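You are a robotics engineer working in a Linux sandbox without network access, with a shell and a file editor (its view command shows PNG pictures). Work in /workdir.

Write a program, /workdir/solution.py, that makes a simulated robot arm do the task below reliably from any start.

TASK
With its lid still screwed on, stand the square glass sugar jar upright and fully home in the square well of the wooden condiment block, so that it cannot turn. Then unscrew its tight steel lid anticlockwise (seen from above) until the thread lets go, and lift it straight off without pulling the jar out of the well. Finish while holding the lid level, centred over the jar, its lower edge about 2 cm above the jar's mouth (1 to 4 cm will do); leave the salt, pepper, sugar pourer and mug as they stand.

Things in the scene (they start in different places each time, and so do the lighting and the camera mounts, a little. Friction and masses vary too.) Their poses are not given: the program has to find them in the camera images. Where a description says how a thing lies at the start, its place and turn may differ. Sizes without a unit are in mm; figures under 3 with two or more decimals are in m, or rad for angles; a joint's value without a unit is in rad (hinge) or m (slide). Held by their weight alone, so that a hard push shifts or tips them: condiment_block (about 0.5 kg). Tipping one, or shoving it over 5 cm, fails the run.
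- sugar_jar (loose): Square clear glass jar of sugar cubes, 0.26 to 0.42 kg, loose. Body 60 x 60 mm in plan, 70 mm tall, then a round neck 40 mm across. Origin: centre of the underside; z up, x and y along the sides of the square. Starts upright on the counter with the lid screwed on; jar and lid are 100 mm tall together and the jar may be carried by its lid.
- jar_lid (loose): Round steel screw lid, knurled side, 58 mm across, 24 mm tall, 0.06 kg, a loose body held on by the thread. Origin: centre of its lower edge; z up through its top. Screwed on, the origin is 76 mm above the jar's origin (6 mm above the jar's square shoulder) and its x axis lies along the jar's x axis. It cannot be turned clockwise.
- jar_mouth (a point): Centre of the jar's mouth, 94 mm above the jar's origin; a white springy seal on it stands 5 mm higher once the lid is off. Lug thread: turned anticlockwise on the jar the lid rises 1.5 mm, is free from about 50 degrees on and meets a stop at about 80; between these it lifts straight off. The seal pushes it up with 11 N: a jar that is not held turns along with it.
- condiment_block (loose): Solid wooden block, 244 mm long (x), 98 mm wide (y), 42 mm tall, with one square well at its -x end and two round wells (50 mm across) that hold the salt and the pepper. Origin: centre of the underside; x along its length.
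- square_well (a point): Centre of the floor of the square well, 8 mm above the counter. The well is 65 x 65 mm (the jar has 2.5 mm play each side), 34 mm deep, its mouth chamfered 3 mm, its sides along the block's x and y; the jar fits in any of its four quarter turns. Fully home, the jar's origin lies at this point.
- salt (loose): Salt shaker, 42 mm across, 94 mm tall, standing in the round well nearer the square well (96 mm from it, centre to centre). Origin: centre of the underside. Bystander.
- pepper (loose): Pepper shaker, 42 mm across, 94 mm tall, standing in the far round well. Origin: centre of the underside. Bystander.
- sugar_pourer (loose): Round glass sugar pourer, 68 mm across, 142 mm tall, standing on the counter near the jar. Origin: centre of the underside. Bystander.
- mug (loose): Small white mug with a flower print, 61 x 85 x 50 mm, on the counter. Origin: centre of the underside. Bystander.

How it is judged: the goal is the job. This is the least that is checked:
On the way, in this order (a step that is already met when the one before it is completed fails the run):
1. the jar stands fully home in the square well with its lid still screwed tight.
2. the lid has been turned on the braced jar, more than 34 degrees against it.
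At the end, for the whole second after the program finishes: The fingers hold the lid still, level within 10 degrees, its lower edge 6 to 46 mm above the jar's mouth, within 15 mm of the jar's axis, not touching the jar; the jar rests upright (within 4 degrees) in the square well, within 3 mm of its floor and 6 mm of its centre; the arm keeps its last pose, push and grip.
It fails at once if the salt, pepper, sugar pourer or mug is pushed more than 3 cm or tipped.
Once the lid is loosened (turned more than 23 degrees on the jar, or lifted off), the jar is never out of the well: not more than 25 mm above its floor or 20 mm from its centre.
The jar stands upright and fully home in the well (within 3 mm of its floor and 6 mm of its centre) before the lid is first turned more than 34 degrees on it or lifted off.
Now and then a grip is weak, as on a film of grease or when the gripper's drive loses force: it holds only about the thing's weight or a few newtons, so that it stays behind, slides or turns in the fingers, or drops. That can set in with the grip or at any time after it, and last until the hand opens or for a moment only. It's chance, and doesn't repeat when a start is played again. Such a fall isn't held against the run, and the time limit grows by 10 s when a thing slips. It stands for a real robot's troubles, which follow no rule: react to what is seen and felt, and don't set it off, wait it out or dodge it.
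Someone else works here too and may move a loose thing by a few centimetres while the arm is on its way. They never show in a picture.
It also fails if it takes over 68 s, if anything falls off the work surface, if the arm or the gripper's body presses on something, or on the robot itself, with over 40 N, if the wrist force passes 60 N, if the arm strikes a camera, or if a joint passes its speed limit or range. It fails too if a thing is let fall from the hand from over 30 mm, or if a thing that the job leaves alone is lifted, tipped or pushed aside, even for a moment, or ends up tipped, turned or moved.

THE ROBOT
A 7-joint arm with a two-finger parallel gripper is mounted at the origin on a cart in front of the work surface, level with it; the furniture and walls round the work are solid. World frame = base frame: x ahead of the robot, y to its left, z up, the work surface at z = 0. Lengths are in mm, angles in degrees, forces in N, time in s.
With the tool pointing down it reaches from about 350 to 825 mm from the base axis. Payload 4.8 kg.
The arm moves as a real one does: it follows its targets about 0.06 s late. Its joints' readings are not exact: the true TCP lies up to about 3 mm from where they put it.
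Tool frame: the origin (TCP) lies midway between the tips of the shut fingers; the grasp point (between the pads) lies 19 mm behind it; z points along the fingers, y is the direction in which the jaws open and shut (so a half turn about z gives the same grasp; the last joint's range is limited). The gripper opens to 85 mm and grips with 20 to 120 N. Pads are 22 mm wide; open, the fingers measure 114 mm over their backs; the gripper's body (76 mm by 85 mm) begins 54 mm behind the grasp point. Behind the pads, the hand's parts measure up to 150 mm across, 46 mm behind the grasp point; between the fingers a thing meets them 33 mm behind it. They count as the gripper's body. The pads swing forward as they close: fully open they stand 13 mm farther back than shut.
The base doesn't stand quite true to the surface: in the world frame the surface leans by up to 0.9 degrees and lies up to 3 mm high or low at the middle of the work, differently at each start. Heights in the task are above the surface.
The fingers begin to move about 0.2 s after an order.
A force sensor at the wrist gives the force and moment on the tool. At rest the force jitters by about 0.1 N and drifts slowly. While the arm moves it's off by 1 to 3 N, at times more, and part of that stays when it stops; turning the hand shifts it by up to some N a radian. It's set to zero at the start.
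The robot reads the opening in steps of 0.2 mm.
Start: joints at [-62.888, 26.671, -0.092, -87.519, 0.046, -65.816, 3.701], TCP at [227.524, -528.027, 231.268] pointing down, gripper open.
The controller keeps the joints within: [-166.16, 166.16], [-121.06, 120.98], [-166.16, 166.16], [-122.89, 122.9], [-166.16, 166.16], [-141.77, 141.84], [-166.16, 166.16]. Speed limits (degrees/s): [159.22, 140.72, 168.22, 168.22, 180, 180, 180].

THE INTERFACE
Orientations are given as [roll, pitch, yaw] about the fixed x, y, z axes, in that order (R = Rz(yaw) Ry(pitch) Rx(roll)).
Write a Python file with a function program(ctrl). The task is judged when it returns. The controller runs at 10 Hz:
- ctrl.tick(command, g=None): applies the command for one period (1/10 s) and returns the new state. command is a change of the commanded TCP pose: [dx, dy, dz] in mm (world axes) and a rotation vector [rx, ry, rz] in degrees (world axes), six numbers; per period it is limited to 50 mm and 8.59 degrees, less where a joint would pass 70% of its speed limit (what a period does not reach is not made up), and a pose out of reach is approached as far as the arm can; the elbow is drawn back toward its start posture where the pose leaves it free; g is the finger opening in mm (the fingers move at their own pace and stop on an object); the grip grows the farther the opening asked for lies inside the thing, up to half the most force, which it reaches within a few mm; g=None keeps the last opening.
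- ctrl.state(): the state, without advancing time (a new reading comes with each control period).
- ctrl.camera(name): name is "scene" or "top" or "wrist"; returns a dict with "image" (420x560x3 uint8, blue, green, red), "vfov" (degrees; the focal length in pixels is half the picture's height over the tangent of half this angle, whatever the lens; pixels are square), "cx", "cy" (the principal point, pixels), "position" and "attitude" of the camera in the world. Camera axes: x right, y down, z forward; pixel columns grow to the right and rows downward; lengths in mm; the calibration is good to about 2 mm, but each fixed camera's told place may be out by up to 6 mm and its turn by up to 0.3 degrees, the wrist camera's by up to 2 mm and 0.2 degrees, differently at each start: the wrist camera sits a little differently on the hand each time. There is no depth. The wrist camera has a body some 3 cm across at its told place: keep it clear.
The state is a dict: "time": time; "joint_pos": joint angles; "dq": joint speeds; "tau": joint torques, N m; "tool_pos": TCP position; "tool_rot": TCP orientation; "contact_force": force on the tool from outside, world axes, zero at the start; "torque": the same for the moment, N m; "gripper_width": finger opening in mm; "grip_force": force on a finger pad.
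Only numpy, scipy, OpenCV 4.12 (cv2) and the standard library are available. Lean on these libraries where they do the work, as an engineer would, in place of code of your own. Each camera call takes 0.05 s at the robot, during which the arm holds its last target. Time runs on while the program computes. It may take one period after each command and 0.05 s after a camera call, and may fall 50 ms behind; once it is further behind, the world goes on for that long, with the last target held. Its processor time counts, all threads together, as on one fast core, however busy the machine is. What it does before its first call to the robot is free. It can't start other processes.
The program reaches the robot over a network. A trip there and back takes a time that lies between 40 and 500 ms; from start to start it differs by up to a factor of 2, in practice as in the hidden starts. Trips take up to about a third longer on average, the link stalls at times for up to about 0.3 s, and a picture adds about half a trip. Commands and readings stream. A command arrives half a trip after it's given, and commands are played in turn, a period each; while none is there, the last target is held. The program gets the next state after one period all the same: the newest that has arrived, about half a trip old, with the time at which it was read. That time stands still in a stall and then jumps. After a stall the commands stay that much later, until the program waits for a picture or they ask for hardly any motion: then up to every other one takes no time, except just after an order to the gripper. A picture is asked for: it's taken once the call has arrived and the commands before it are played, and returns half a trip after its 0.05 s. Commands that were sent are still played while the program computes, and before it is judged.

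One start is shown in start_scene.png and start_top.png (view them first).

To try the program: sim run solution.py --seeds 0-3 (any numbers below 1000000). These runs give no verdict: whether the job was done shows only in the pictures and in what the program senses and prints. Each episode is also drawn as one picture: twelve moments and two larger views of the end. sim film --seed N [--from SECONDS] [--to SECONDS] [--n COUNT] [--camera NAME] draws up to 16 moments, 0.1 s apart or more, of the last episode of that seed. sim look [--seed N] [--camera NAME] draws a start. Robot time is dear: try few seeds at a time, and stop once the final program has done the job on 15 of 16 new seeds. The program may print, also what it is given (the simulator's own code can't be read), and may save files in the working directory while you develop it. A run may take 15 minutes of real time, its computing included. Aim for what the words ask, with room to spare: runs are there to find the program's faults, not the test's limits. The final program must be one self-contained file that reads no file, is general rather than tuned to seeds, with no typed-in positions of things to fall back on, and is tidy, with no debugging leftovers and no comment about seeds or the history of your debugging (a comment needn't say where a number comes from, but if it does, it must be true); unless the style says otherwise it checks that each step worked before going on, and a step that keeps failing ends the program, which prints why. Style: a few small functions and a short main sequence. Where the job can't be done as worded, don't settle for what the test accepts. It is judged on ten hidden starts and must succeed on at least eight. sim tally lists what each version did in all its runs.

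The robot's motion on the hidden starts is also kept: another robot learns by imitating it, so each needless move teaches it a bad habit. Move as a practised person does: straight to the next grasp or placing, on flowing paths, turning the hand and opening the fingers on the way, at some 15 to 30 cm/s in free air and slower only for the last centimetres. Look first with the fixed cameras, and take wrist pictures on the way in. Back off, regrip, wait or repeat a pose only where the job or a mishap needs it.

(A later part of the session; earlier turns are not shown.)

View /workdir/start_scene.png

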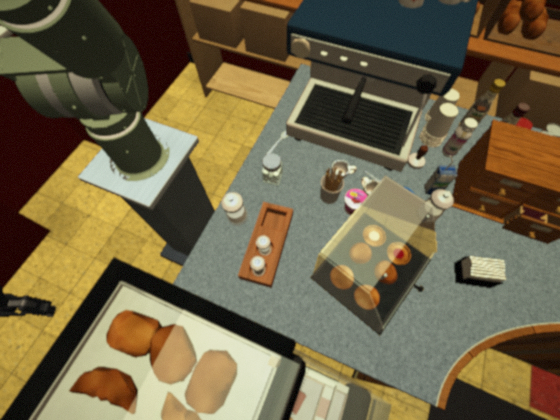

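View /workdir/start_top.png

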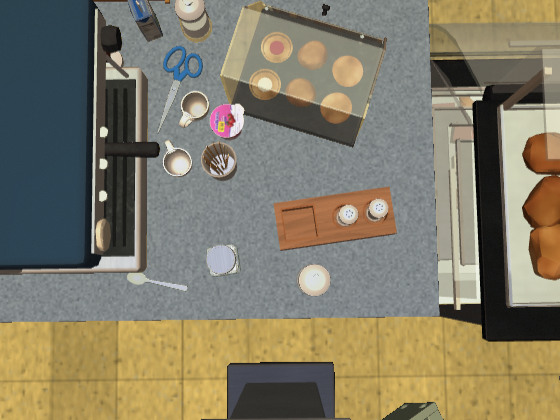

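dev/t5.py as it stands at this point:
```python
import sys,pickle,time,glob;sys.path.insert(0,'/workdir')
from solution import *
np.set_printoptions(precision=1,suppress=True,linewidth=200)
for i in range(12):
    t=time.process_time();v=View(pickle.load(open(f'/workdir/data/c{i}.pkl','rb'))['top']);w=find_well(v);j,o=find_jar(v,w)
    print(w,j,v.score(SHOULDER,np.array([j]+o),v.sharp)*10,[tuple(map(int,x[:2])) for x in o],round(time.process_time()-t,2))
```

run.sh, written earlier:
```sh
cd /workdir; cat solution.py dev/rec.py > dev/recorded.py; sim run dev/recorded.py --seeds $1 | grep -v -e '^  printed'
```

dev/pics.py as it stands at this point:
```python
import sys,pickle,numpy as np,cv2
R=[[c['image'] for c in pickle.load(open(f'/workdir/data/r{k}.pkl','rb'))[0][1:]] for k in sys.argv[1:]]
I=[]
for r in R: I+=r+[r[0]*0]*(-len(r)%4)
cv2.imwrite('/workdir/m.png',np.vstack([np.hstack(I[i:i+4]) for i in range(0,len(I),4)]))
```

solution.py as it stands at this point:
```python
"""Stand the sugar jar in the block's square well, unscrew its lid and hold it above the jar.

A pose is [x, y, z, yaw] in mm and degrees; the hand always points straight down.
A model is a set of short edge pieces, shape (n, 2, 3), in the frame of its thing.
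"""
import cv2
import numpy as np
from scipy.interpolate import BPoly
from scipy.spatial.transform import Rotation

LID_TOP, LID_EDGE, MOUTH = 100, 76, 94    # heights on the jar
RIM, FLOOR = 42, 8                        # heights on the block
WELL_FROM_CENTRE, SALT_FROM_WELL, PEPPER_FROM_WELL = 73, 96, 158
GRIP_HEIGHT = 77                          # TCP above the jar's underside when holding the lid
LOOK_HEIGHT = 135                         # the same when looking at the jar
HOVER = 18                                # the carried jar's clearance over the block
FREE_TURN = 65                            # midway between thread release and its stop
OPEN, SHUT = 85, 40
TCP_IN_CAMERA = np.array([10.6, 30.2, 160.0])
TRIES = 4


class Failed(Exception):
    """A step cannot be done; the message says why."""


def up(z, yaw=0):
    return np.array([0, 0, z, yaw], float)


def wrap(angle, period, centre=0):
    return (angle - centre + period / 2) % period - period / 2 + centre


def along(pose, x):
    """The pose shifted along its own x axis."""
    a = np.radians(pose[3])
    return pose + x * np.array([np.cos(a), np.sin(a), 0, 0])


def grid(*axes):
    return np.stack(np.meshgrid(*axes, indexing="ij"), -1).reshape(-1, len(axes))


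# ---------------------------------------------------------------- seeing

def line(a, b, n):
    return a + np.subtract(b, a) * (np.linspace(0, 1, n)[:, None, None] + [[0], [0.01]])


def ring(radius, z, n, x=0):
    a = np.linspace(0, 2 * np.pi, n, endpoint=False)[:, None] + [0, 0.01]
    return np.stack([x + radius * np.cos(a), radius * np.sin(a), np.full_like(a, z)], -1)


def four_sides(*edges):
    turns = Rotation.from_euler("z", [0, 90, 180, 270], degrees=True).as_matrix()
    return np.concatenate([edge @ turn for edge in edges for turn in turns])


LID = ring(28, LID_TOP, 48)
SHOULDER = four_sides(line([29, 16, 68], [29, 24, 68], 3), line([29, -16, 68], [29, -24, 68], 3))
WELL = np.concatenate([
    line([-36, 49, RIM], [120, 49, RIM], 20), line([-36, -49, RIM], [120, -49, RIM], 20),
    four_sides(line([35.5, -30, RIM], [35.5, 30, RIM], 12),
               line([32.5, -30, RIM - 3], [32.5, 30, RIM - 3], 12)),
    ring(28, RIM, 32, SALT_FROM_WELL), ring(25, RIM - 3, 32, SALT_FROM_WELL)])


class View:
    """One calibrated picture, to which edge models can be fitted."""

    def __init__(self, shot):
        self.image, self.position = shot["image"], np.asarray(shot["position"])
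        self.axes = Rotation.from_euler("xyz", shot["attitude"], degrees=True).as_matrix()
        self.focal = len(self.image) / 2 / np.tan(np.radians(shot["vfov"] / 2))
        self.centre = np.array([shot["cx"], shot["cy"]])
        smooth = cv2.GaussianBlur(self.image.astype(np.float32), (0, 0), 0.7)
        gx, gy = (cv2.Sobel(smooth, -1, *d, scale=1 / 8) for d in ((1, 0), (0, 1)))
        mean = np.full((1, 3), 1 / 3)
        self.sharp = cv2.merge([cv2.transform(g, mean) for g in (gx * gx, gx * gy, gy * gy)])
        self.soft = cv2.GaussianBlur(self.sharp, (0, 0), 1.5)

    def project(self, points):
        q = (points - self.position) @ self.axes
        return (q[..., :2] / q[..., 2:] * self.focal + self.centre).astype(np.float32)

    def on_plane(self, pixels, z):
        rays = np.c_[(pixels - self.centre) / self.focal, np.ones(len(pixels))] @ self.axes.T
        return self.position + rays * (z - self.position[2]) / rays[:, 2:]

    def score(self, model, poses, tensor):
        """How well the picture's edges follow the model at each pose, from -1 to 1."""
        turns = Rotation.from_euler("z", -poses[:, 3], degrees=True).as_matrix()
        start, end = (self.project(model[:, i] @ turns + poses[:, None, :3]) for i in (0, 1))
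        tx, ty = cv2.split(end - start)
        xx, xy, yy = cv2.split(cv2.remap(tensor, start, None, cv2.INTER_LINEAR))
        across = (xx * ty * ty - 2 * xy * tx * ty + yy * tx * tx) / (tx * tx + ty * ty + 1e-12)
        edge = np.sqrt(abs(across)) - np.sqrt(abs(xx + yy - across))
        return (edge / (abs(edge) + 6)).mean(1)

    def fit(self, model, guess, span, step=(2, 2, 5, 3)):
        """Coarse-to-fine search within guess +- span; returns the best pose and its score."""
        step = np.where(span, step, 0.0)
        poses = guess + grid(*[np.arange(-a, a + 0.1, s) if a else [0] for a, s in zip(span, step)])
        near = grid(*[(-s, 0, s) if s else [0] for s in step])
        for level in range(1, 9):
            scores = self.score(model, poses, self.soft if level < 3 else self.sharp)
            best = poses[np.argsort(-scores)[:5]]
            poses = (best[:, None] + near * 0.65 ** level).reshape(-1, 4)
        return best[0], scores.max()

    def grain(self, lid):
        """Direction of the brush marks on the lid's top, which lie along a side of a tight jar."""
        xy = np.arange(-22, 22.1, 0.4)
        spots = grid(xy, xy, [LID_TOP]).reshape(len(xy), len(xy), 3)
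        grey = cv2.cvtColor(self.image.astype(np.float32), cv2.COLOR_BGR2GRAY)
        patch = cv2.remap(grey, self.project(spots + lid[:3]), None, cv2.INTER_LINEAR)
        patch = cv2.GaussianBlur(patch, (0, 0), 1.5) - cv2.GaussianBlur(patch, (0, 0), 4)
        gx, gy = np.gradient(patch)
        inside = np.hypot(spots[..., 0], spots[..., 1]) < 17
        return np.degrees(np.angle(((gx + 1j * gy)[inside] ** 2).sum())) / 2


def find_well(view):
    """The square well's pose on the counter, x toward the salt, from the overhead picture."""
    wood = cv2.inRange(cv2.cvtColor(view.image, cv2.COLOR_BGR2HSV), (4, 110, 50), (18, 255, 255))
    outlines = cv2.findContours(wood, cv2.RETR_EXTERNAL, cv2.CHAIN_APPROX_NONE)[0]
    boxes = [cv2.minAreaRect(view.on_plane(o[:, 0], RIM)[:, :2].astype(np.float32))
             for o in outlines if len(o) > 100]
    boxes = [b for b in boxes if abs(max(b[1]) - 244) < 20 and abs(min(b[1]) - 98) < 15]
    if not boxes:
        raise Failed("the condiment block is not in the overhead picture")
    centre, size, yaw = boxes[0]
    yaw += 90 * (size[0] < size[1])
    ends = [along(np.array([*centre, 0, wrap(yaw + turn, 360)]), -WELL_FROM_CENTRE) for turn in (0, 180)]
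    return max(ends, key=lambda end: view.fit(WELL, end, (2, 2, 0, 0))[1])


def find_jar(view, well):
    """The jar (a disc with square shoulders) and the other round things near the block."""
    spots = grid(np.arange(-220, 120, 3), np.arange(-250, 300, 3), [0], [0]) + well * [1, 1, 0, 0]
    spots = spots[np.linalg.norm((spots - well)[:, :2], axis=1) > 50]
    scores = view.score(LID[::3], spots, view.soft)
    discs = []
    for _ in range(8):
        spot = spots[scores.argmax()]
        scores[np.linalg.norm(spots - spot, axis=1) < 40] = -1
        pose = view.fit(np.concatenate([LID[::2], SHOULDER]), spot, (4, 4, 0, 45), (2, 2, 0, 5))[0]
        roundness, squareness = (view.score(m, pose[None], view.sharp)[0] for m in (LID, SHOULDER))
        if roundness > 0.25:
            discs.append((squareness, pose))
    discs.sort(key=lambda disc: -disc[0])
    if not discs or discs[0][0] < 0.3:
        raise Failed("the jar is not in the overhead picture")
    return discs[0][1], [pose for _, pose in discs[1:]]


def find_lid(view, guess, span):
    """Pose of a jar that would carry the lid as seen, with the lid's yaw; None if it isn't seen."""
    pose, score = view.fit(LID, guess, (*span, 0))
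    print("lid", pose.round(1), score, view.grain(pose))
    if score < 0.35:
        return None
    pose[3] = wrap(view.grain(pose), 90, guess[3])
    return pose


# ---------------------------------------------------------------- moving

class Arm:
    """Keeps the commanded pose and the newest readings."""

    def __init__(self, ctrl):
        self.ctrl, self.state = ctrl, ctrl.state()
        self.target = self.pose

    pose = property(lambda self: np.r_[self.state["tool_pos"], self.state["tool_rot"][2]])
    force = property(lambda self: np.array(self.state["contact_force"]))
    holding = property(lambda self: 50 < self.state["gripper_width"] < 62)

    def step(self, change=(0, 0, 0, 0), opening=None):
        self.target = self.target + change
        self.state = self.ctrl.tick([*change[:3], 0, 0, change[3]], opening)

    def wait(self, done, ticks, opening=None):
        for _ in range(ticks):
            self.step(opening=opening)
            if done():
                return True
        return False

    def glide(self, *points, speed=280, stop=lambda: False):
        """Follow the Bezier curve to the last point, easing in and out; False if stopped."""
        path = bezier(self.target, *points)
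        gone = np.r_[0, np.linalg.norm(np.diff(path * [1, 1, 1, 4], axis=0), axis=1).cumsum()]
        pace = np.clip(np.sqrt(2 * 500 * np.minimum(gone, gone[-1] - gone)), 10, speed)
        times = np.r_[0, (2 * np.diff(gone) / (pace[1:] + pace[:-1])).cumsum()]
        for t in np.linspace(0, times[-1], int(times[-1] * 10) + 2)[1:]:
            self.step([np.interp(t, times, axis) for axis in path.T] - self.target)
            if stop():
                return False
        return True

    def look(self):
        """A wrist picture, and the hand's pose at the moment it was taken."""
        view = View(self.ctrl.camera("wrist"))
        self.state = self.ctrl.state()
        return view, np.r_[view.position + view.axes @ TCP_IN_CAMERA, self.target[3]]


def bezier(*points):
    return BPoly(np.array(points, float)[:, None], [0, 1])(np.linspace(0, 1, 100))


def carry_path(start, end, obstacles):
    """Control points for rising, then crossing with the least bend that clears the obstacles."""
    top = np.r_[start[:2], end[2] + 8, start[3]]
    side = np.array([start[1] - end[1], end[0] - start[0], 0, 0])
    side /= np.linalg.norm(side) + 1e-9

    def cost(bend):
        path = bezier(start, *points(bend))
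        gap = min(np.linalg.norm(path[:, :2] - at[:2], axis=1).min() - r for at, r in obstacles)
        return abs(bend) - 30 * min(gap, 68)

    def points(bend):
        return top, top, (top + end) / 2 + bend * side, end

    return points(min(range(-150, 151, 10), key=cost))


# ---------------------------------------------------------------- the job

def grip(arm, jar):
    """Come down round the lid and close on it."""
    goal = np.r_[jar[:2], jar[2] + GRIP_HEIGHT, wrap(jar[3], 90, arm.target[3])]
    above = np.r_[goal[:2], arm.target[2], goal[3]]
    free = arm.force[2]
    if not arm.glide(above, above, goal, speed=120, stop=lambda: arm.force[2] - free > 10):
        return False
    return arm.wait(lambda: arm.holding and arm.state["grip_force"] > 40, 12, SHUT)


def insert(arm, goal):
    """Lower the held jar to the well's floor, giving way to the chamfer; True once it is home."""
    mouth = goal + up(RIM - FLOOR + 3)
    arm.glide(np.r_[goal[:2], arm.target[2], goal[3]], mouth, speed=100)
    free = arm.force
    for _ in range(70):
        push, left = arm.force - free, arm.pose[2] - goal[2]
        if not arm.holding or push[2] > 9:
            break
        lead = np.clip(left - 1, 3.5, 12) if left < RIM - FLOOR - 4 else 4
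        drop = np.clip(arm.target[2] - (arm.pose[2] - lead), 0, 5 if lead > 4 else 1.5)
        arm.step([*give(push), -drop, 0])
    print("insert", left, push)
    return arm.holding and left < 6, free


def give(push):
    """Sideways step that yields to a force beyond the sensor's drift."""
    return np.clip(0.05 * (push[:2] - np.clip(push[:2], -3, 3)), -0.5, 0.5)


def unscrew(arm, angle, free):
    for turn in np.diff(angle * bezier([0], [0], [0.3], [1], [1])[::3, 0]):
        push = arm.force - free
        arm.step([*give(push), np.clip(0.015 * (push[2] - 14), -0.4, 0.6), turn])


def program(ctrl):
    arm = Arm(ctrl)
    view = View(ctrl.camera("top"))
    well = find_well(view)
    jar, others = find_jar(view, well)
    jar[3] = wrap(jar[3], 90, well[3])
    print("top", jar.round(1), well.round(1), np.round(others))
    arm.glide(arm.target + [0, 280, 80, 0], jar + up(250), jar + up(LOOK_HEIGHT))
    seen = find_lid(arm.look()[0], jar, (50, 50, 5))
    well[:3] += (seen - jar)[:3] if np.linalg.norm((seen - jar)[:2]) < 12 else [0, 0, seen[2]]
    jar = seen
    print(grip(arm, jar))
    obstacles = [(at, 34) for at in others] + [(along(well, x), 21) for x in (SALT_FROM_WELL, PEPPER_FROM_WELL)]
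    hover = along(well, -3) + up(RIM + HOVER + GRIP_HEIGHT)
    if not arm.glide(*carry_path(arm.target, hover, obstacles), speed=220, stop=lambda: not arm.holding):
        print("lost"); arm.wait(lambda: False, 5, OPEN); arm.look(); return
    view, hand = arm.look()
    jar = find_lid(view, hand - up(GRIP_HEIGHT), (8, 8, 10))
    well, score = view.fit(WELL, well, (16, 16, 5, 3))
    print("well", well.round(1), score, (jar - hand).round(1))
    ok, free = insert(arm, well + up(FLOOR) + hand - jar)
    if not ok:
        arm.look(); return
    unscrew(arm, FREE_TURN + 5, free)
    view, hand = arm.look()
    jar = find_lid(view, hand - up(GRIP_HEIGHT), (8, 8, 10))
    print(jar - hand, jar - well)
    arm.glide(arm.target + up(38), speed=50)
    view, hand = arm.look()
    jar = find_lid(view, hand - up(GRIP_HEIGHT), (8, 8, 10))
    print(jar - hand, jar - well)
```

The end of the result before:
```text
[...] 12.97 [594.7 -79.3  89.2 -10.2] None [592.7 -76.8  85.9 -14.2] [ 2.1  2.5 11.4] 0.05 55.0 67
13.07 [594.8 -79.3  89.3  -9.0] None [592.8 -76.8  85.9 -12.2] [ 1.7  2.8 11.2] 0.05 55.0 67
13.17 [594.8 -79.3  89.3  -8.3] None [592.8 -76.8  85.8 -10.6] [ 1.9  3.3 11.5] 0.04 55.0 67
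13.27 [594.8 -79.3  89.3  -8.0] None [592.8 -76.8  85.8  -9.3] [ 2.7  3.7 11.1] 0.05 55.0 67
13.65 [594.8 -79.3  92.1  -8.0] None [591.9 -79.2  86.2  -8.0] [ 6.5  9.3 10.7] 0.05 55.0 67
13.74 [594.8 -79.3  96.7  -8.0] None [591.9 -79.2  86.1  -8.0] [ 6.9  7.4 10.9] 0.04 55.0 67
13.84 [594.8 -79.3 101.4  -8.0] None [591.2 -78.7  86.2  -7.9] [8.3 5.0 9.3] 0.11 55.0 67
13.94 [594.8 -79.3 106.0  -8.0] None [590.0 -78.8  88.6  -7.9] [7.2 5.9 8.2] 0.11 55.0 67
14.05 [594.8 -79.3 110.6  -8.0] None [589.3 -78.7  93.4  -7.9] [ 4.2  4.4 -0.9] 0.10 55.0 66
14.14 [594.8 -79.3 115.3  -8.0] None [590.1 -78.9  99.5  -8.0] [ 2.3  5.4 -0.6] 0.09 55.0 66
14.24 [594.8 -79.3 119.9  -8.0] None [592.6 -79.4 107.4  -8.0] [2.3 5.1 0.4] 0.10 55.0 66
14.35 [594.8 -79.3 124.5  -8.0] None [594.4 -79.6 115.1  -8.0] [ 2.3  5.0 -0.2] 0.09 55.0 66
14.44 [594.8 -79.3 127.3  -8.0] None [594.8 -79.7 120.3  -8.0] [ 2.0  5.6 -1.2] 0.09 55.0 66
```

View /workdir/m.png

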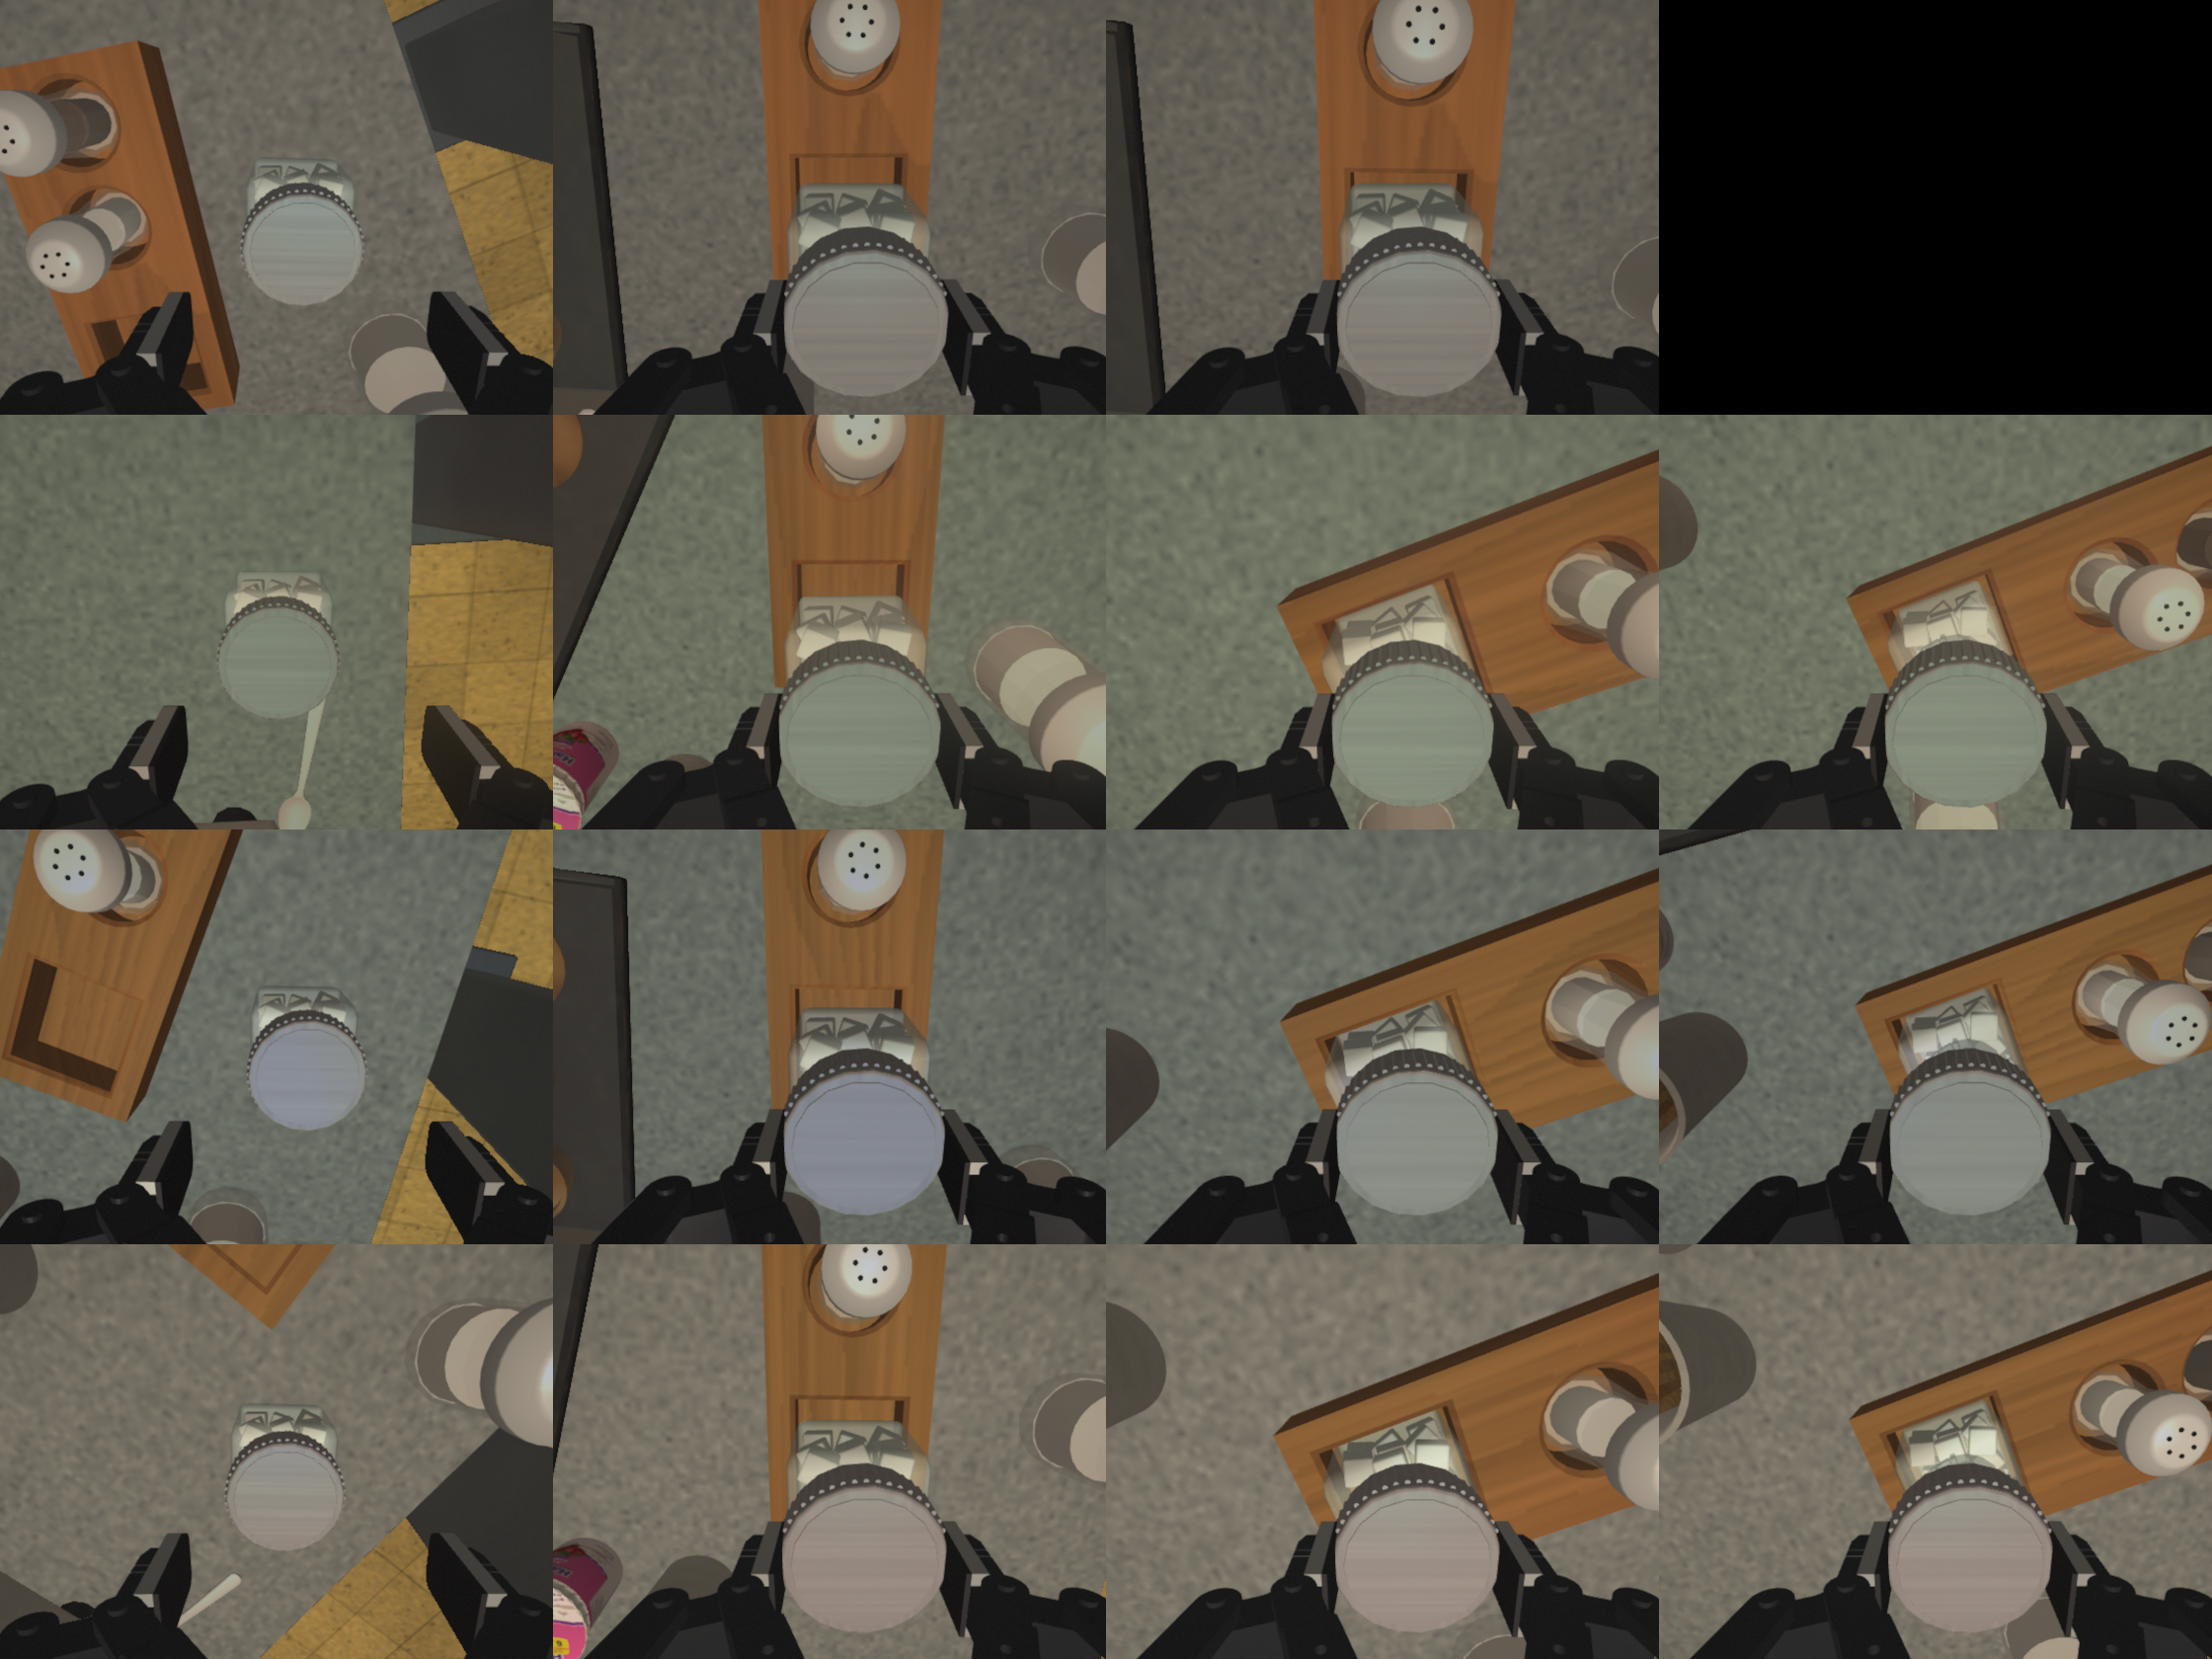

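```bash
cd /workdir; python3 - <<'E'
s=open('solution.py').read()
s=s[:s.index('def find_lid')]
s=s.replace("from scipy.spatial","from scipy.ndimage import uniform_filter1d\nfrom scipy.spatial")
s=s.replace('''FREE_TURN = 65                            # midway between thread release and its stop
''','''TURN = 70                                 # the jar's play, then midway from release to stop
SHOW_HEIGHT = 20                          # the lid's lower edge above the mouth at the end
''')
s+='''def find_lid(view, guess, span):
    """The lid's pose, given as that of a jar it is tight on; None if it isn't seen."""
    pose, score = view.fit(LID, guess, (*span, 0))
    print("lid", pose.round(1), score, view.grain(pose))
    if score < 0.35:
        return None
    return np.r_[pose[:3], wrap(view.grain(pose), 90, guess[3])]


def refine_well(view, guess, span):
    pose, score = view.fit(WELL, guess, (span, span, 0, span / 3))
    pose, score = view.fit(WELL, pose, (2, 2, 5, 3))
    print("well", pose.round(1), score)
    return pose if score > 0.15 else None


# ---------------------------------------------------------------- moving

class Arm:
    """Keeps the commanded pose and the newest readings."""

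    def __init__(self, ctrl):
        self.ctrl, self.state = ctrl, ctrl.state()
        self.target = self.pose

    pose = property(lambda self: np.r_[self.state["tool_pos"], self.state["tool_rot"][2]])
    force = property(lambda self: np.array(self.state["contact_force"]))
    width = property(lambda self: self.state["gripper_width"])
    holding = property(lambda self: 50 < self.width < 62)

    def step(self, change=(0, 0, 0, 0), opening=None):
        self.target = self.target + change
        self.state = self.ctrl.tick([*change[:3], 0, 0, change[3]], opening)

    def fingers(self, opening, done):
        """Order an opening and wait for its effect; False if that doesn't come."""
        for _ in range(14):
            self.step(opening=opening)
            if done():
                return True
        return False

    def glide(self, *points, speed=280, stop=lambda: False):
        """Follow the Bezier curve to the last point, easing in and out; False if stopped."""
        for pose in timed(bezier(self.target, *points), speed):
            self.step(pose - self.target)
            if stop():
                return False
        return True

    def look(self):
        """A wrist picture, and the hand's pose at the moment it was taken."""
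        view = View(self.ctrl.camera("wrist"))
        self.state = self.ctrl.state()
        return view, np.r_[view.position + view.axes @ TCP_IN_CAMERA, self.target[3]]


def bezier(*points):
    return BPoly(np.array(points, float)[:, None], [0, 1])(np.linspace(0, 1, 100))


def timed(path, speed, accel=500):
    """One pose per control period along the path; a degree of yaw counts as 4 mm."""
    gone = np.r_[0, np.linalg.norm(np.diff(path * [1, 1, 1, 4], axis=0), axis=1).cumsum()]
    pace = np.clip(np.sqrt(2 * accel * np.minimum(gone, gone[-1] - gone)), 10, speed)
    times = np.r_[0, (2 * np.diff(gone) / (pace[1:] + pace[:-1])).cumsum()]
    ticks = np.arange(0, times[-1] + 0.2, 0.1)
    poses = np.column_stack([np.interp(ticks, times, axis) for axis in path.T])
    return uniform_filter1d(poses, 3, axis=0, mode="nearest")


def carry_path(start, end, obstacles):
    """Control points for rising, then crossing with the least bend that clears the obstacles."""
    top = np.r_[start[:2], end[2] + 5, start[3]]
    side = np.array([start[1] - end[1], end[0] - start[0], 0, 0])
    side /= np.linalg.norm(side) + 1e-9

    def points(bend):
        return top, top, (top + end) / 2 + bend * side, end

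    def cost(bend):
        path = bezier(start, *points(bend))
        gaps = [np.linalg.norm(path[:, :2] - at[:2], axis=1).min() - r for at, r in obstacles]
        return abs(bend) + 30 * np.maximum(68 - np.array(gaps), 0).sum()

    return points(min(range(-150, 151, 10), key=cost))


def give(push):
    """Sideways step that yields to a force beyond the sensor's drift."""
    return np.clip(0.05 * (push[:2] - np.clip(push[:2], -4, 4)), -0.5, 0.5)


# ---------------------------------------------------------------- the job

def locate(arm, guess):
    """Find the lid from above with the wrist camera; failing that, from higher up."""
    for reach in (60, 130):
        lid = find_lid(arm.look()[0], guess + up(15), (reach, reach, 25))
        if lid is not None:
            return lid
        arm.glide(guess + up(LOOK_HEIGHT + 90))
    raise Failed("no upright jar or lid to be seen where it was left")


def grip(arm, lid):
    """Come down round the lid and close on it; True if the hold is firm."""
    goal = lid + up(GRIP_HEIGHT)
    above = np.r_[goal[:2], max(goal[2], arm.target[2]), goal[3]]
    free = arm.force[2]
    return (arm.glide(above, above, goal, speed=120, stop=lambda: arm.force[2] - free > 10)
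            and arm.fingers(SHUT, lambda: arm.holding and arm.state["grip_force"] > 40))


def let_go(arm):
    if not arm.fingers(OPEN, lambda: arm.width > 75):
        raise Failed("the fingers don't open")


def lower(arm, goal):
    """Lower the held jar, slowly at the rim and the floor; True once it stands on the floor."""
    free, depth, resisted = arm.force, RIM - FLOOR, 0
    for _ in range(90):
        push, left = arm.force - free, arm.target[2] - goal[2]
        resisted = resisted + 1 if push[2] > 7 else 0
        if not arm.holding or resisted > 12 or left < -10:
            break
        if resisted and arm.pose[2] - goal[2] < 5:
            print("home", left, arm.pose[2] - goal[2], push)
            arm.step(up(max(arm.pose[2] - arm.target[2], 0) + 0.5))
            return True
        pace = np.interp(left, [4, 16, depth - 10, depth - 2, depth + 4, depth + 16],
                         [0.6, 4.5, 4, 1.3, 1.3, 4])
        pace = min(pace, max(arm.target[2] - arm.pose[2] + 3 + 3 * pace, 0))
        arm.step([*give(push), -pace * np.clip(1 - (push[2] - 3) / 12, -0.5, 1), 0])
    return False


def insert(arm, well):
    """Line the held jar up with the well by one picture of both, and put it in.

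    Returns the well's pose as seen, and whether the jar is home.
    """
    for _ in range(TRIES):
        view, hand = arm.look()
        jar, seen = find_lid(view, hand - up(GRIP_HEIGHT + 5), (10, 10, 15)), refine_well(view, well, 14)
        if seen is None:
            seen = refine_well(view, well, 50)
        if jar is None or seen is None or not arm.holding:
            break
        well = seen
        goal = well + up(FLOOR) + hand - jar
        print("inhand", (jar - hand).round(1))
        arm.glide(goal + up(RIM - FLOOR + HOVER - 4), speed=100)
        if lower(arm, goal):
            return well, True
        if not arm.holding:
            break
        arm.glide(arm.target + up(HOVER), speed=100)
    if arm.holding:
        raise Failed("the jar can't be lined up with the well")
    return well, False


def seat_jar(arm, jar, well, others):
    """Pick the jar up by its lid and stand it in the well; returns the well's pose."""
    for _ in range(TRIES):
        if grip(arm, jar):
            if np.linalg.norm((jar - well - up(FLOOR))[:3]) < 8:
                return well
            obstacles = [(at, 34) for at in others] + [(along(well, x), 21) for x in SHAKERS_FROM_WELL]
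            hover = along(well, -3) + up(RIM + HOVER + GRIP_HEIGHT)
            if arm.glide(*carry_path(arm.target, hover, obstacles), speed=180, stop=lambda: not arm.holding):
                well, home = insert(arm, well)
                if home:
                    return well
        print("The jar is not in the fingers; taking it again.")
        let_go(arm)
        jar = np.r_[arm.pose[:2], well[2:]]
        arm.glide(np.r_[arm.target[:2], max(arm.target[2], well[2] + LOOK_HEIGHT + 20), arm.target[3]])
        jar = locate(arm, jar)
    raise Failed("the jar keeps slipping from the fingers")


def turn(arm, yaw):
    """Turn the hand to this yaw, rising with the thread and yielding sideways."""
    free = arm.force * [1, 1, 0]
    path = timed(bezier(arm.target, np.r_[arm.target[:2], arm.target[2] + 1.5, yaw]), 170, 250)
    for change in np.diff(path, axis=0, prepend=[arm.target]):
        push = arm.force - free
        arm.step(change + [*give(push), np.clip(0.02 * (push[2] - 16), 0, 0.5), 0])


def take_off_lid(arm, well):
    """Unscrew the held lid and lift it clear, regripping if it slips."""
    shown = well + up(FLOOR + MOUTH + SHOW_HEIGHT - LID_EDGE)
    midway = well + up(FLOOR, TURN / 2)
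    for _ in range(TRIES):
        turn(arm, well[3] + TURN)
        view, hand = arm.look()
        lid = find_lid(view, midway, (8, 8, 10))
        refine_well(view, well, 8)
        if lid is not None and arm.holding and lid[3] - well[3] > TURN - 10:
            arm.glide(arm.target + up(shown[2] - lid[2]), speed=35)
            view = arm.look()[0]
            lid = find_lid(view, shown, (8, 8, 10))
            refine_well(view, well, 8)
            print(lid - well, arm.force)
            if lid is not None and arm.holding and np.linalg.norm((lid - shown)[:3]) < 9:
                return
        print("The lid slipped in the fingers; taking it again.")
        let_go(arm)
        grip(arm, locate(arm, midway))
    raise Failed("the lid keeps slipping in the fingers")


def program(ctrl):
    arm = Arm(ctrl)
    try:
        view = View(ctrl.camera("top"))
        well = find_well(view)
        rough, others = find_jar(view, well)
        rough[3] = wrap(rough[3], 90, well[3])
        print("top", rough.round(1), well.round(1))
        # The first control point takes the hand up and round the display case beside the start.
        arm.glide(arm.target + [0, 280, 80, 0], rough + up(250), rough + up(LOOK_HEIGHT))
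        jar = locate(arm, rough)
        # Unless the jar was moved, the difference is the overhead camera's error, here as at the well.
        well += (jar - rough) * ([1, 1, 1, 0] if np.linalg.norm((jar - rough)[:2]) < 14 else [0, 0, 1, 0])
        well = seat_jar(arm, jar, well, others)
        take_off_lid(arm, well)
        print("Done: the jar stands in the well and the lid is held above it.")
    except Failed as why:
        print("Stopped:", why)
'''
s=s.replace("WELL_FROM_CENTRE, SALT_FROM_WELL, PEPPER_FROM_WELL = 73, 96, 158","WELL_FROM_CENTRE, SHAKERS_FROM_WELL = 73, (96, 160)").replace("32, SALT_FROM_WELL","32, SHAKERS_FROM_WELL[0]")
s=s.replace("span, step=(2, 2, 5, 3))","span, step=(2, 2, 5, 3))")
open('solution.py','w').write(s)
E
cat > dev/t6.py <<'E'
import sys,pickle,time,glob;sys.path.insert(0,'/workdir')
from solution import *
np.set_printoptions(precision=1,suppress=True,linewidth=200)
for k in (57711,74383,39655,37638):
    p,l=pickle.load(open(f'/workdir/data/r{k}.pkl','rb'))
    v=View(p[1]);g=p[1]['cmd']*[1,1,0,1]
    for r in (60,130):
        t=time.process_time();find_lid(v,g+[21,-30,15,0],(r,r,25));print(round(time.process_time()-t,2))
    v=View(p[2]);g=p[2]['cmd']*[1,1,0,1]
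    for r,o in ((14,[5,5,2,1]),(14,[25,0,2,0]),(14,[0,25,2,0]),(50,[25,25,2,6])):
        t=time.process_time();refine_well(v,g+o,r);print(r,o,round(time.process_time()-t,2))
    for c in p[3:]: refine_well(View(c),g,14)
E
OMP_NUM_THREADS=1 python3 dev/t6.py
```

```text
Traceback (most recent call last):
  File "/workdir/dev/t6.py", line 8, in <module>
    t=time.process_time();find_lid(v,g+[21,-30,15,0],(r,r,25));print(round(time.process_time()-t,2))
                          ~~~~~~~~^^^^^^^^^^^^^^^^^^^^^^^^^^^^
  File "/workdir/solution.py", line 163, in find_lid
    pose, score = view.fit(LID, guess, (*span, 0))
                  ~~~~~~~~^^^^^^^^^^^^^^^^^^^^^^^^
  File "/workdir/solution.py", line 110, in fit
    scores = self.score(model, poses, self.soft if level < 3 else self.sharp)
  File "/workdir/solution.py", line 99, in score
    xx, xy, yy = cv2.split(cv2.remap(tensor, start, None, cv2.INTER_LINEAR))
                           ~~~~~~~~~^^^^^^^^^^^^^^^^^^^^^^^^^^^^^^^^^^^^^^^
cv2.error: OpenCV(4.12.0) /io/opencv/modules/imgproc/src/imgwarp.cpp:1713: error: (-215:Assertion failed) dst.cols < SHRT_MAX && dst.rows < SHRT_MAX && src.cols < SHRT_MAX && src.rows < SHRT_MAX in function 'remap'
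```

```bash
cd /workdir; python3 - <<'E'
s=open('solution.py').read()
s=s.replace('''            scores = self.score(model, poses, self.soft if level < 3 else self.sharp)
''','''            tensor = self.soft if level < 3 else self.sharp
            scores = np.concatenate([self.score(model, poses[i:i + 1000], tensor)
                                     for i in range(0, len(poses), 1000)])
''')
s=s.replace('''def locate(arm, guess):
    """Find the lid from above with the wrist camera; failing that, from higher up."""
    for reach in (60, 130):
        lid = find_lid(arm.look()[0], guess + up(15), (reach, reach, 25))
''','''def locate(arm, guess, span):
    """Find the lid from above with the wrist camera; failing that, from higher up."""
    for span in (span, (110, 110, 25)):
        lid = find_lid(arm.look()[0], guess, span)
''')
s=s.replace("jar = locate(arm, jar)","jar = locate(arm, jar + up(20), (70, 70, 25))").replace("locate(arm, midway)","locate(arm, midway, (20, 20, 15))").replace("locate(arm, rough)","locate(arm, rough, (56, 56, 5))")
open('solution.py','w').write(s)
E
OMP_NUM_THREADS=1 python3 dev/t6.py
```

```text
lid [ 462.4  -82.6    3.4 -114.4] 0.63576174 63.04652
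0.2
lid [ 462.4  -82.6    3.4 -114.4] 0.63576174 63.04652
0.85
well [ 595.3  -30.1    4.3 -104. ] 0.33395413
14 [5, 5, 2, 1] 0.08
well [ 608.7  -34.5   -2.1 -112.4] 0.16330642
14 [25, 0, 2, 0] 0.09
well [ 600.   -12.6    5.1 -104.3] 0.18623023
14 [0, 25, 2, 0] 0.08
well [ 595.2  -30.1    4.3 -104. ] 0.3340521
50 [25, 25, 2, 6] 0.67
well [ 595.2  -29.9    5.1 -104.1] 0.32007036
lid [455.9 115.4   2.5 -93.6] 0.52133137 85.24509
0.19
lid [455.9 115.4   2.5 -93.6] 0.52133137 85.24509
0.83
well [594.6 -78.    1.3 -77.3] 0.29621097
14 [5, 5, 2, 1] 0.1
well [599.3 -77.7  -0.3 -80.3] 0.18454224
14 [25, 0, 2, 0] 0.1
well [584.9 -36.8   0.9 -77. ] 0.17725058
14 [0, 25, 2, 0] 0.1
well [594.3 -78.2   0.9 -77.1] 0.296745
50 [25, 25, 2, 6] 1.01
well [592.9 -78.    0.9 -77.5] 0.29675046
well [590.7 -78.2   1.6 -76.7] 0.2873297
lid [464.5 -72.9  -0.3 -78.4] 0.668515 -79.44158
0.2
lid [464.5 -72.9  -0.3 -78.4] 0.668515 -79.44158
0.86
well [ 604.5  -52.6   -0.7 -102.3] 0.30033484
14 [5, 5, 2, 1] 0.08
well [ 610.5  -54.1    1.8 -106.1] 0.15887597
14 [25, 0, 2, 0] 0.09
well [ 606.8  -39.3    1.1 -101.7] 0.21037093
14 [0, 25, 2, 0] 0.08
well [ 604.7  -52.3   -1.  -102.4] 0.3012953
50 [25, 25, 2, 6] 0.68
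well [ 602.6  -53.9    0.2 -101.9] 0.33852282
well [ 602.6  -53.9    0.4 -101.9] 0.320129
lid [472.3  75.8  -2.1 -49.5] 0.6208779 -50.47061
0.19
lid [472.3  75.8  -2.1 -49.5] 0.6208779 -50.47061
0.87
well [579.  -26.1   0.3 -88. ] 0.3412989
14 [5, 5, 2, 1] 0.08
well [584.4 -25.8  -5.  -91.3] 0.19042023
14 [25, 0, 2, 0] 0.08
well [578.1 -12.1   1.8 -87.4] 0.18551852
14 [0, 25, 2, 0] 0.08
well [579.  -26.1   0.3 -88. ] 0.34176785
50 [25, 25, 2, 6] 0.67
well [579.3 -26.2   0.4 -88. ] 0.35208726
well [579.1 -26.3   0.  -88. ] 0.35999984
```

```bash
cd /workdir; python3 - <<'E'
s=open('solution.py').read()
a=s.index("def refine_well");b=s.index("# ---------------------------------------------------------------- moving")
s=s[:a]+'''def refine_well(view, guess):
    """The well's pose in a wrist picture, even if the block was moved; None if it isn't seen."""
    pose = view.fit(SIDES, guess, (0, 50, 0, 20), (0, 1.5, 0, 2))[0]
    pose = view.fit(WELL, pose, (50, 0, 0, 0), (1, 0, 0, 0))[0]
    pose, score = view.fit(WELL, pose, (2, 2, 5, 1), (1, 1, 2.5, 1))
    print("well", pose.round(1), score)
    return pose if score > 0.2 else None


'''+s[b:]
s=s.replace('''WELL = np.concatenate([
    line([-36, 49, RIM], [120, 49, RIM], 20), line([-36, -49, RIM], [120, -49, RIM], 20),
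''','''SIDES = np.concatenate([line([-36, y, RIM], [120, y, RIM], 20) for y in (-49, 49)])
WELL = np.concatenate([
    SIDES,
''')
s=s.replace('''        """Coarse-to-fine search within guess +- span; returns the best pose and its score."""
        step = np.where(span, step, 0.0)
        poses = guess + grid(*[np.arange(-a, a + 0.1, s) if a else [0] for a, s in zip(span, step)])
        near = grid(*[(-s, 0, s) if s else [0] for s in step])
''','''        """Coarse-to-fine search within +- span along the guess's own axes: best pose and score."""
        axes = np.eye(4)
        axes[:3, :3] = Rotation.from_euler("z", -guess[3], degrees=True).as_matrix()
        poses = guess + grid(*[np.arange(-a, a + 0.1, s) if a else [0] for a, s in zip(span, step)]) @ axes
        near = grid(*[(-s, 0, s) if a else [0] for a, s in zip(span, step)]) @ axes
''')
s=s.replace('''refine_well(view, well, 14)
        if seen is None:
            seen = refine_well(view, well, 50)
''','''refine_well(view, well)
''').replace("refine_well(view, well, 8)","refine_well(view, well)")
open('solution.py','w').write(s)
E
cat > dev/t6.py <<'E'
import sys,pickle,time,glob;sys.path.insert(0,'/workdir')
from solution import *
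np.set_printoptions(precision=1,suppress=True,linewidth=200)
for k in (57711,74383,39655,37638):
    p,l=pickle.load(open(f'/workdir/data/r{k}.pkl','rb'))
    v=View(p[2]);g=p[2]['cmd']*[1,1,0,1]
    for o in ([5,5,2,1],[35,0,-2,0],[0,35,2,10],[-25,-25,2,-6]):
        t=time.process_time();refine_well(v,g+o);
    print(round(time.process_time()-t,2))
    for c in p[3:]: refine_well(View(c),g)
E
OMP_NUM_THREADS=1 python3 dev/t6.py; OMP_NUM_THREADS=1 python3 dev/t5.py | cut -c1-100
```

```bash
cd /workdir; bash dev/run.sh 0-5 | grep -v drawn
```

```text
well [ 595.2  -30.1    4.3 -104. ] 0.33425003
well [ 595.3  -30.1    4.3 -104. ] 0.3343668
well [ 595.3  -30.1    4.3 -104. ] 0.33426198
well [ 595.3  -30.1    4.4 -104. ] 0.33418083
0.06
well [ 595.2  -30.     5.2 -104. ] 0.32040322
well [594.4 -78.1   0.8 -77.2] 0.2974308
well [594.4 -78.1   0.8 -77.2] 0.2973711
well [594.4 -78.1   0.8 -77.2] 0.29740703
well [594.4 -78.1   0.8 -77.2] 0.29740188
0.06
well [593.  -78.    1.1 -77.5] 0.29769498
well [590.7 -78.1   1.7 -76.7] 0.28756624
well [ 604.8  -52.4   -0.9 -102.4] 0.30189088
well [ 602.5  -51.1   -8.  -101.8] 0.2712735
well [ 604.8  -52.4   -1.  -102.5] 0.30181685
well [ 604.5  -52.6   -0.7 -102.3] 0.30034164
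0.07
well [ 602.7  -53.9    0.2 -102. ] 0.33937812
well [ 602.7  -54.     0.5 -102. ] 0.3202005
well [579.  -26.1   0.4 -87.9] 0.34229234
well [578.9 -26.1   0.3 -87.9] 0.34193894
well [579.  -26.1   0.3 -87.9] 0.34215248
well [579.  -26.    0.2 -87.9] 0.34222013
0.07
well [579.3 -26.2   0.3 -88.1] 0.35267562
well [579.1 -26.4  -0.1 -88. ] 0.3600843
[ 596.7  -30.5    0.  -104.2] [464.2 -81.3   0.  -24.4] [6.9 2.9 2.8 2.5 2.4 2.2 0.7] [(686, 190), (
[587.3 -70.6   0.  -77.1] [448.9 120.1   0.   -3.6] [5.9 3.7 3.2 3.1 2.6 1.9] [(684, 110), (613, -22
[576.8 -30.6   0.  -87.6] [471.   71.    0.   40.5] [6.2 2.8 2.5 2.5 2.2 2.2 1.9 1. ] [(421, -50), (
[ 606.9  -51.7    0.  -101.8] [468.3 -70.3   0.   11.6] [6.8 3.5 3.  3.  2.3 2.2 1.8 1.6] [(719, 239
[576.  -30.4   0.  -96.4] [446.3 -85.1   0.   26. ] [7.5 3.7 3.  2.3 2.1 1.6] [(454, 130), (692, 175
[ 643.3  -74.8    0.  -102.2] [454.1 119.4   0.  -11.5] [6.6 4.1 3.8 3.3 3.  2.8 1.9 0.8] [(684, 107
[612.5 -62.7   0.  -93.4] [ 484.8 -123.2    0.    18.5] [6.6 3.3 3.  2.1 1.8 1.7] [(438, 112), (594,
[569.4 -65.2   0.  -97.7] [445.6  87.4   0.    3.1] [7.1 3.5 3.2 2.6 2.5 1.7 1.6] [(449, -63), (538,
[583.    2.3   0.  -82.1] [451.6 -68.4   0.   22.1] [7.5 3.7 3.4 2.9 2.5 2.1 1.7] [(700, 191), (465,
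[576.3 -27.1   0.  -81.8] [427.6  65.    0.   -2.7] [7.2 3.3 3.1 2.9 2.1 1.7 1.6] [(424, -89), (663,
[ 607.4  -99.6    0.  -100.2] [465.1 113.3   0.   34.9] [6.4 3.3 3.  2.9 2.4 2.2 1.7] [(570, -250), 
[ 542.4  -87.8    0.  -103.5] [508.6  44.7   0.    8.3] [6.8 3.3 2.5 2.3 1.6 0.8] [(500, -242), (667
```

```text
seed 0: ran (16.49 s, 0.41 s of it while the program computed)
  peaks (forces smoothed over 0.04 s; joint_speed as a share of its limit): {'wrist_N': 37.38, 'joint_speed': 0.37}
    top [ 464.2  -81.3    0.  -114.4] [ 596.7  -30.5    0.  -104.2]
    lid [ 462.5  -82.4    3.3 -114.4] 0.6336994 63.058304
    lid [ 594.9  -26.3   65.  -104.2] 0.6683646 75.10946
    well [ 595.   -30.     3.9 -103.9] 0.3317519
    inhand [ -0.7   0.7 -75.3  -0.7]
    home -0.5769102004709197 1.3730927173611178 [-1.2834083  1.2932889 14.567628 ]
    lid [591.9 -31.4  13.  -68.9] 0.6426175 -34.466896
    well [ 593.8  -31.     4.3 -103.9] 0.3395819
    lid [ 595.3  -31.6   53.6 -103.9] 0.63515735 -34.363945
    well [ 592.2  -31.1    4.4 -103.3] 0.34894866
    [  0.21156754  -1.61025156  49.71275671 -20.43872871] [-4.84437427 -0.53360767 -0.61268621]
    Done: the jar stands in the well and the lid is held above it.
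    REC 57711
seed 1: ran (17.75 s, 0.37 s of it while the program computed)
  peaks (forces smoothed over 0.04 s; joint_speed as a share of its limit): {'wrist_N': 33.28, 'joint_speed': 0.32}
    top [448.9 120.1   0.  -93.6] [587.3 -70.6   0.  -77.1]
    lid [455.9 115.4   2.5 -93.6] 0.5205686 85.243706
    lid [595.  -71.3  62.1 -77.1] 0.6085399 -76.521774
    well [594.4 -78.1   1.4 -77.2] 0.29171982
    inhand [  1.1   0.  -78.5   0.6]
    home -1.8926471154485114 0.19724726929808867 [-0.8458075   1.74519938 15.47841422]
    lid [591.8 -76.9   9.1 -42.2] 0.590558 -7.871779
    well [592.8 -78.    1.3 -77.4] 0.30391663
    lid [595.1 -77.6  51.5 -77.2] 0.6196986 -7.9303966
    well [591.6 -78.    1.8 -76.9] 0.29043332
    [  0.63961682   0.49738358  50.14253125 -20.75612801] [ 2.16476747  5.40959572 -0.59320028]
    Done: the jar stands in the well and the lid is held above it.
    REC 74383
seed 2: ran (16.97 s, 0.39 s of it while the program computed)
  peaks (forces smoothed over 0.04 s; joint_speed as a share of its limit): {'wrist_N': 34.76, 'joint_speed': 0.27}
    top [468.3 -70.3   0.  -78.4] [ 606.9  -51.7    0.  -101.8]
    lid [ 4.645e+02 -7.290e+01 -3.000e-01 -7.840e+01] 0.6696685 -79.23513
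    lid [ 602.7  -51.    60.6 -101.8] 0.6954177 77.34784
    well [ 6.042e+02 -5.270e+01 -1.000e-01 -1.022e+02] 0.31614026
    inhand [ -0.7  -1.1 -76.9  -0.8]
    home -1.1604195315679675 1.2227414044783416 [-1.23411399  1.00089264 14.15306046]
    lid [603.6 -55.6   9.  -67.2] 0.66599625 -33.006847
    well [ 602.6  -53.7    0.  -102. ] 0.33105934
    lid [ 606.   -52.8   49.4 -102.2] 0.6698086 -32.805157
    well [ 6.029e+02 -5.400e+01 -2.000e-01 -1.023e+02] 0.32532662
    [  1.75082892  -0.12685258  49.45305086 -20.63729962] [ 0.34523472  1.25260668 -0.24165305]
    Done: the jar stands in the well and the lid is held above it.
    REC 39655
seed 3: ran (17.38 s, 0.34 s of it while the program computed)
  peaks (forces smoothed over 0.04 s; joint_speed as a share of its limit): {'wrist_N': 32.45, 'joint_speed': 0.21}
    top [471.   71.    0.  -49.5] [576.8 -30.6   0.  -87.6]
    lid [472.3  75.8  -2.  -49.5] 0.61984015 -50.35908
    lid [576.6 -24.6  55.7 -87.6] 0.6556189 -88.05
    well [579.1 -25.9   0.7 -88. ] 0.34558144
    inhand [ -0.3  -0.2 -78.5  -0.5]
    home -2.312707323090848 -0.34328514212413097 [-0.83398891 -0.94738188 10.02210528]
    lid [578.1 -28.9   8.  -53. ] 0.65657794 -19.405218
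    well [ 5.788e+02 -2.620e+01 -1.000e-01 -8.780e+01] 0.35525483
    lid [580.2 -26.5  50.9 -88. ] 0.67287254 -19.219046
    well [578.5 -26.3   0.  -87.7] 0.36181667
    [  1.06598642  -0.61632403  50.14253125 -21.19772508] [-1.15381748  0.03709988 -0.77616037]
    Done: the jar stands in the well and the lid is held above it.
    REC 37638
seed 4: ran (18.52 s, 0.35 s of it while the program computed)
  peaks (forces smoothed over 0.04 s; joint_speed as a share of its limit): {'wrist_N': 32.62, 'joint_speed': 0.33}
    top [ 454.1  119.4    0.  -101.5] [ 643.3  -74.8    0.  -102.2]
    lid [ 459.2  114.6    3.2 -101.5] 0.5787584 78.71248
    lid [ 648.7  -76.4   62.1 -102.2] 0.7149752 77.38073
    well [ 650.9  -80.3    2.9 -102.1] 0.29916304
    inhand [ -0.3  -0.6 -79.1  -0.4]
    home -2.6230333212421044 -0.2129482285258888 [-2.00378931  1.56881093 13.20522238]
    lid [650.2 -82.3  10.2 -67.1] 0.652716 -32.709488
    well [ 651.3  -80.5    3.  -102.3] 0.277297
    lid [ 652.6  -81.2   53.1 -102.1] 0.67458344 -32.540314
    well [ 650.5  -80.8    2.1 -102.1] 0.28542325
    [  1.71441588  -0.9876467   50.260625   -20.42530981] [ 1.953984   -1.41960431 -0.50968529]
    Done: the jar stands in the well and the lid is held above it.
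    REC 71231
seed 5: ran (16.08 s, 0.33 s of it while the program computed)
  peaks (forces smoothed over 0.04 s; joint_speed as a share of its limit): {'wrist_N': 35.16, 'joint_speed': 0.22}
    top [446.3 -85.1   0.  -64. ] [576.  -30.4   0.  -96.4]
    lid [ 4.482e+02 -9.020e+01  2.000e-01 -6.400e+01] 0.6704009 -61.70175
    lid [577.1 -34.5  59.8 -96.4] 0.70384663 82.54322
    well [578.1 -33.   -1.2 -96.6] 0.3210566
    inhand [ -0.8  -1.1 -78.8  -1. ]
    home 0.08729267690912934 1.9412677905835665 [-1.79763373e-03  1.44223400e+00  1.18517429e+01]
    lid [578.2 -35.9   8.6 -61.6] 0.6939065 -28.044012
    well [579.5 -32.9  -1.6 -96.6] 0.29209188
    lid [579.9 -33.4  48.2 -96.6] 0.71278125 -27.904467
    well [578.4 -32.5  -0.7 -96. ] 0.28632468
    [  1.8507338   -0.36633028  49.38198306 -21.29390443] [-1.66417109 -1.53272187 -0.60793391]
    Done: the jar stands in the well and the lid is held above it.
    REC 32794
6 run
```

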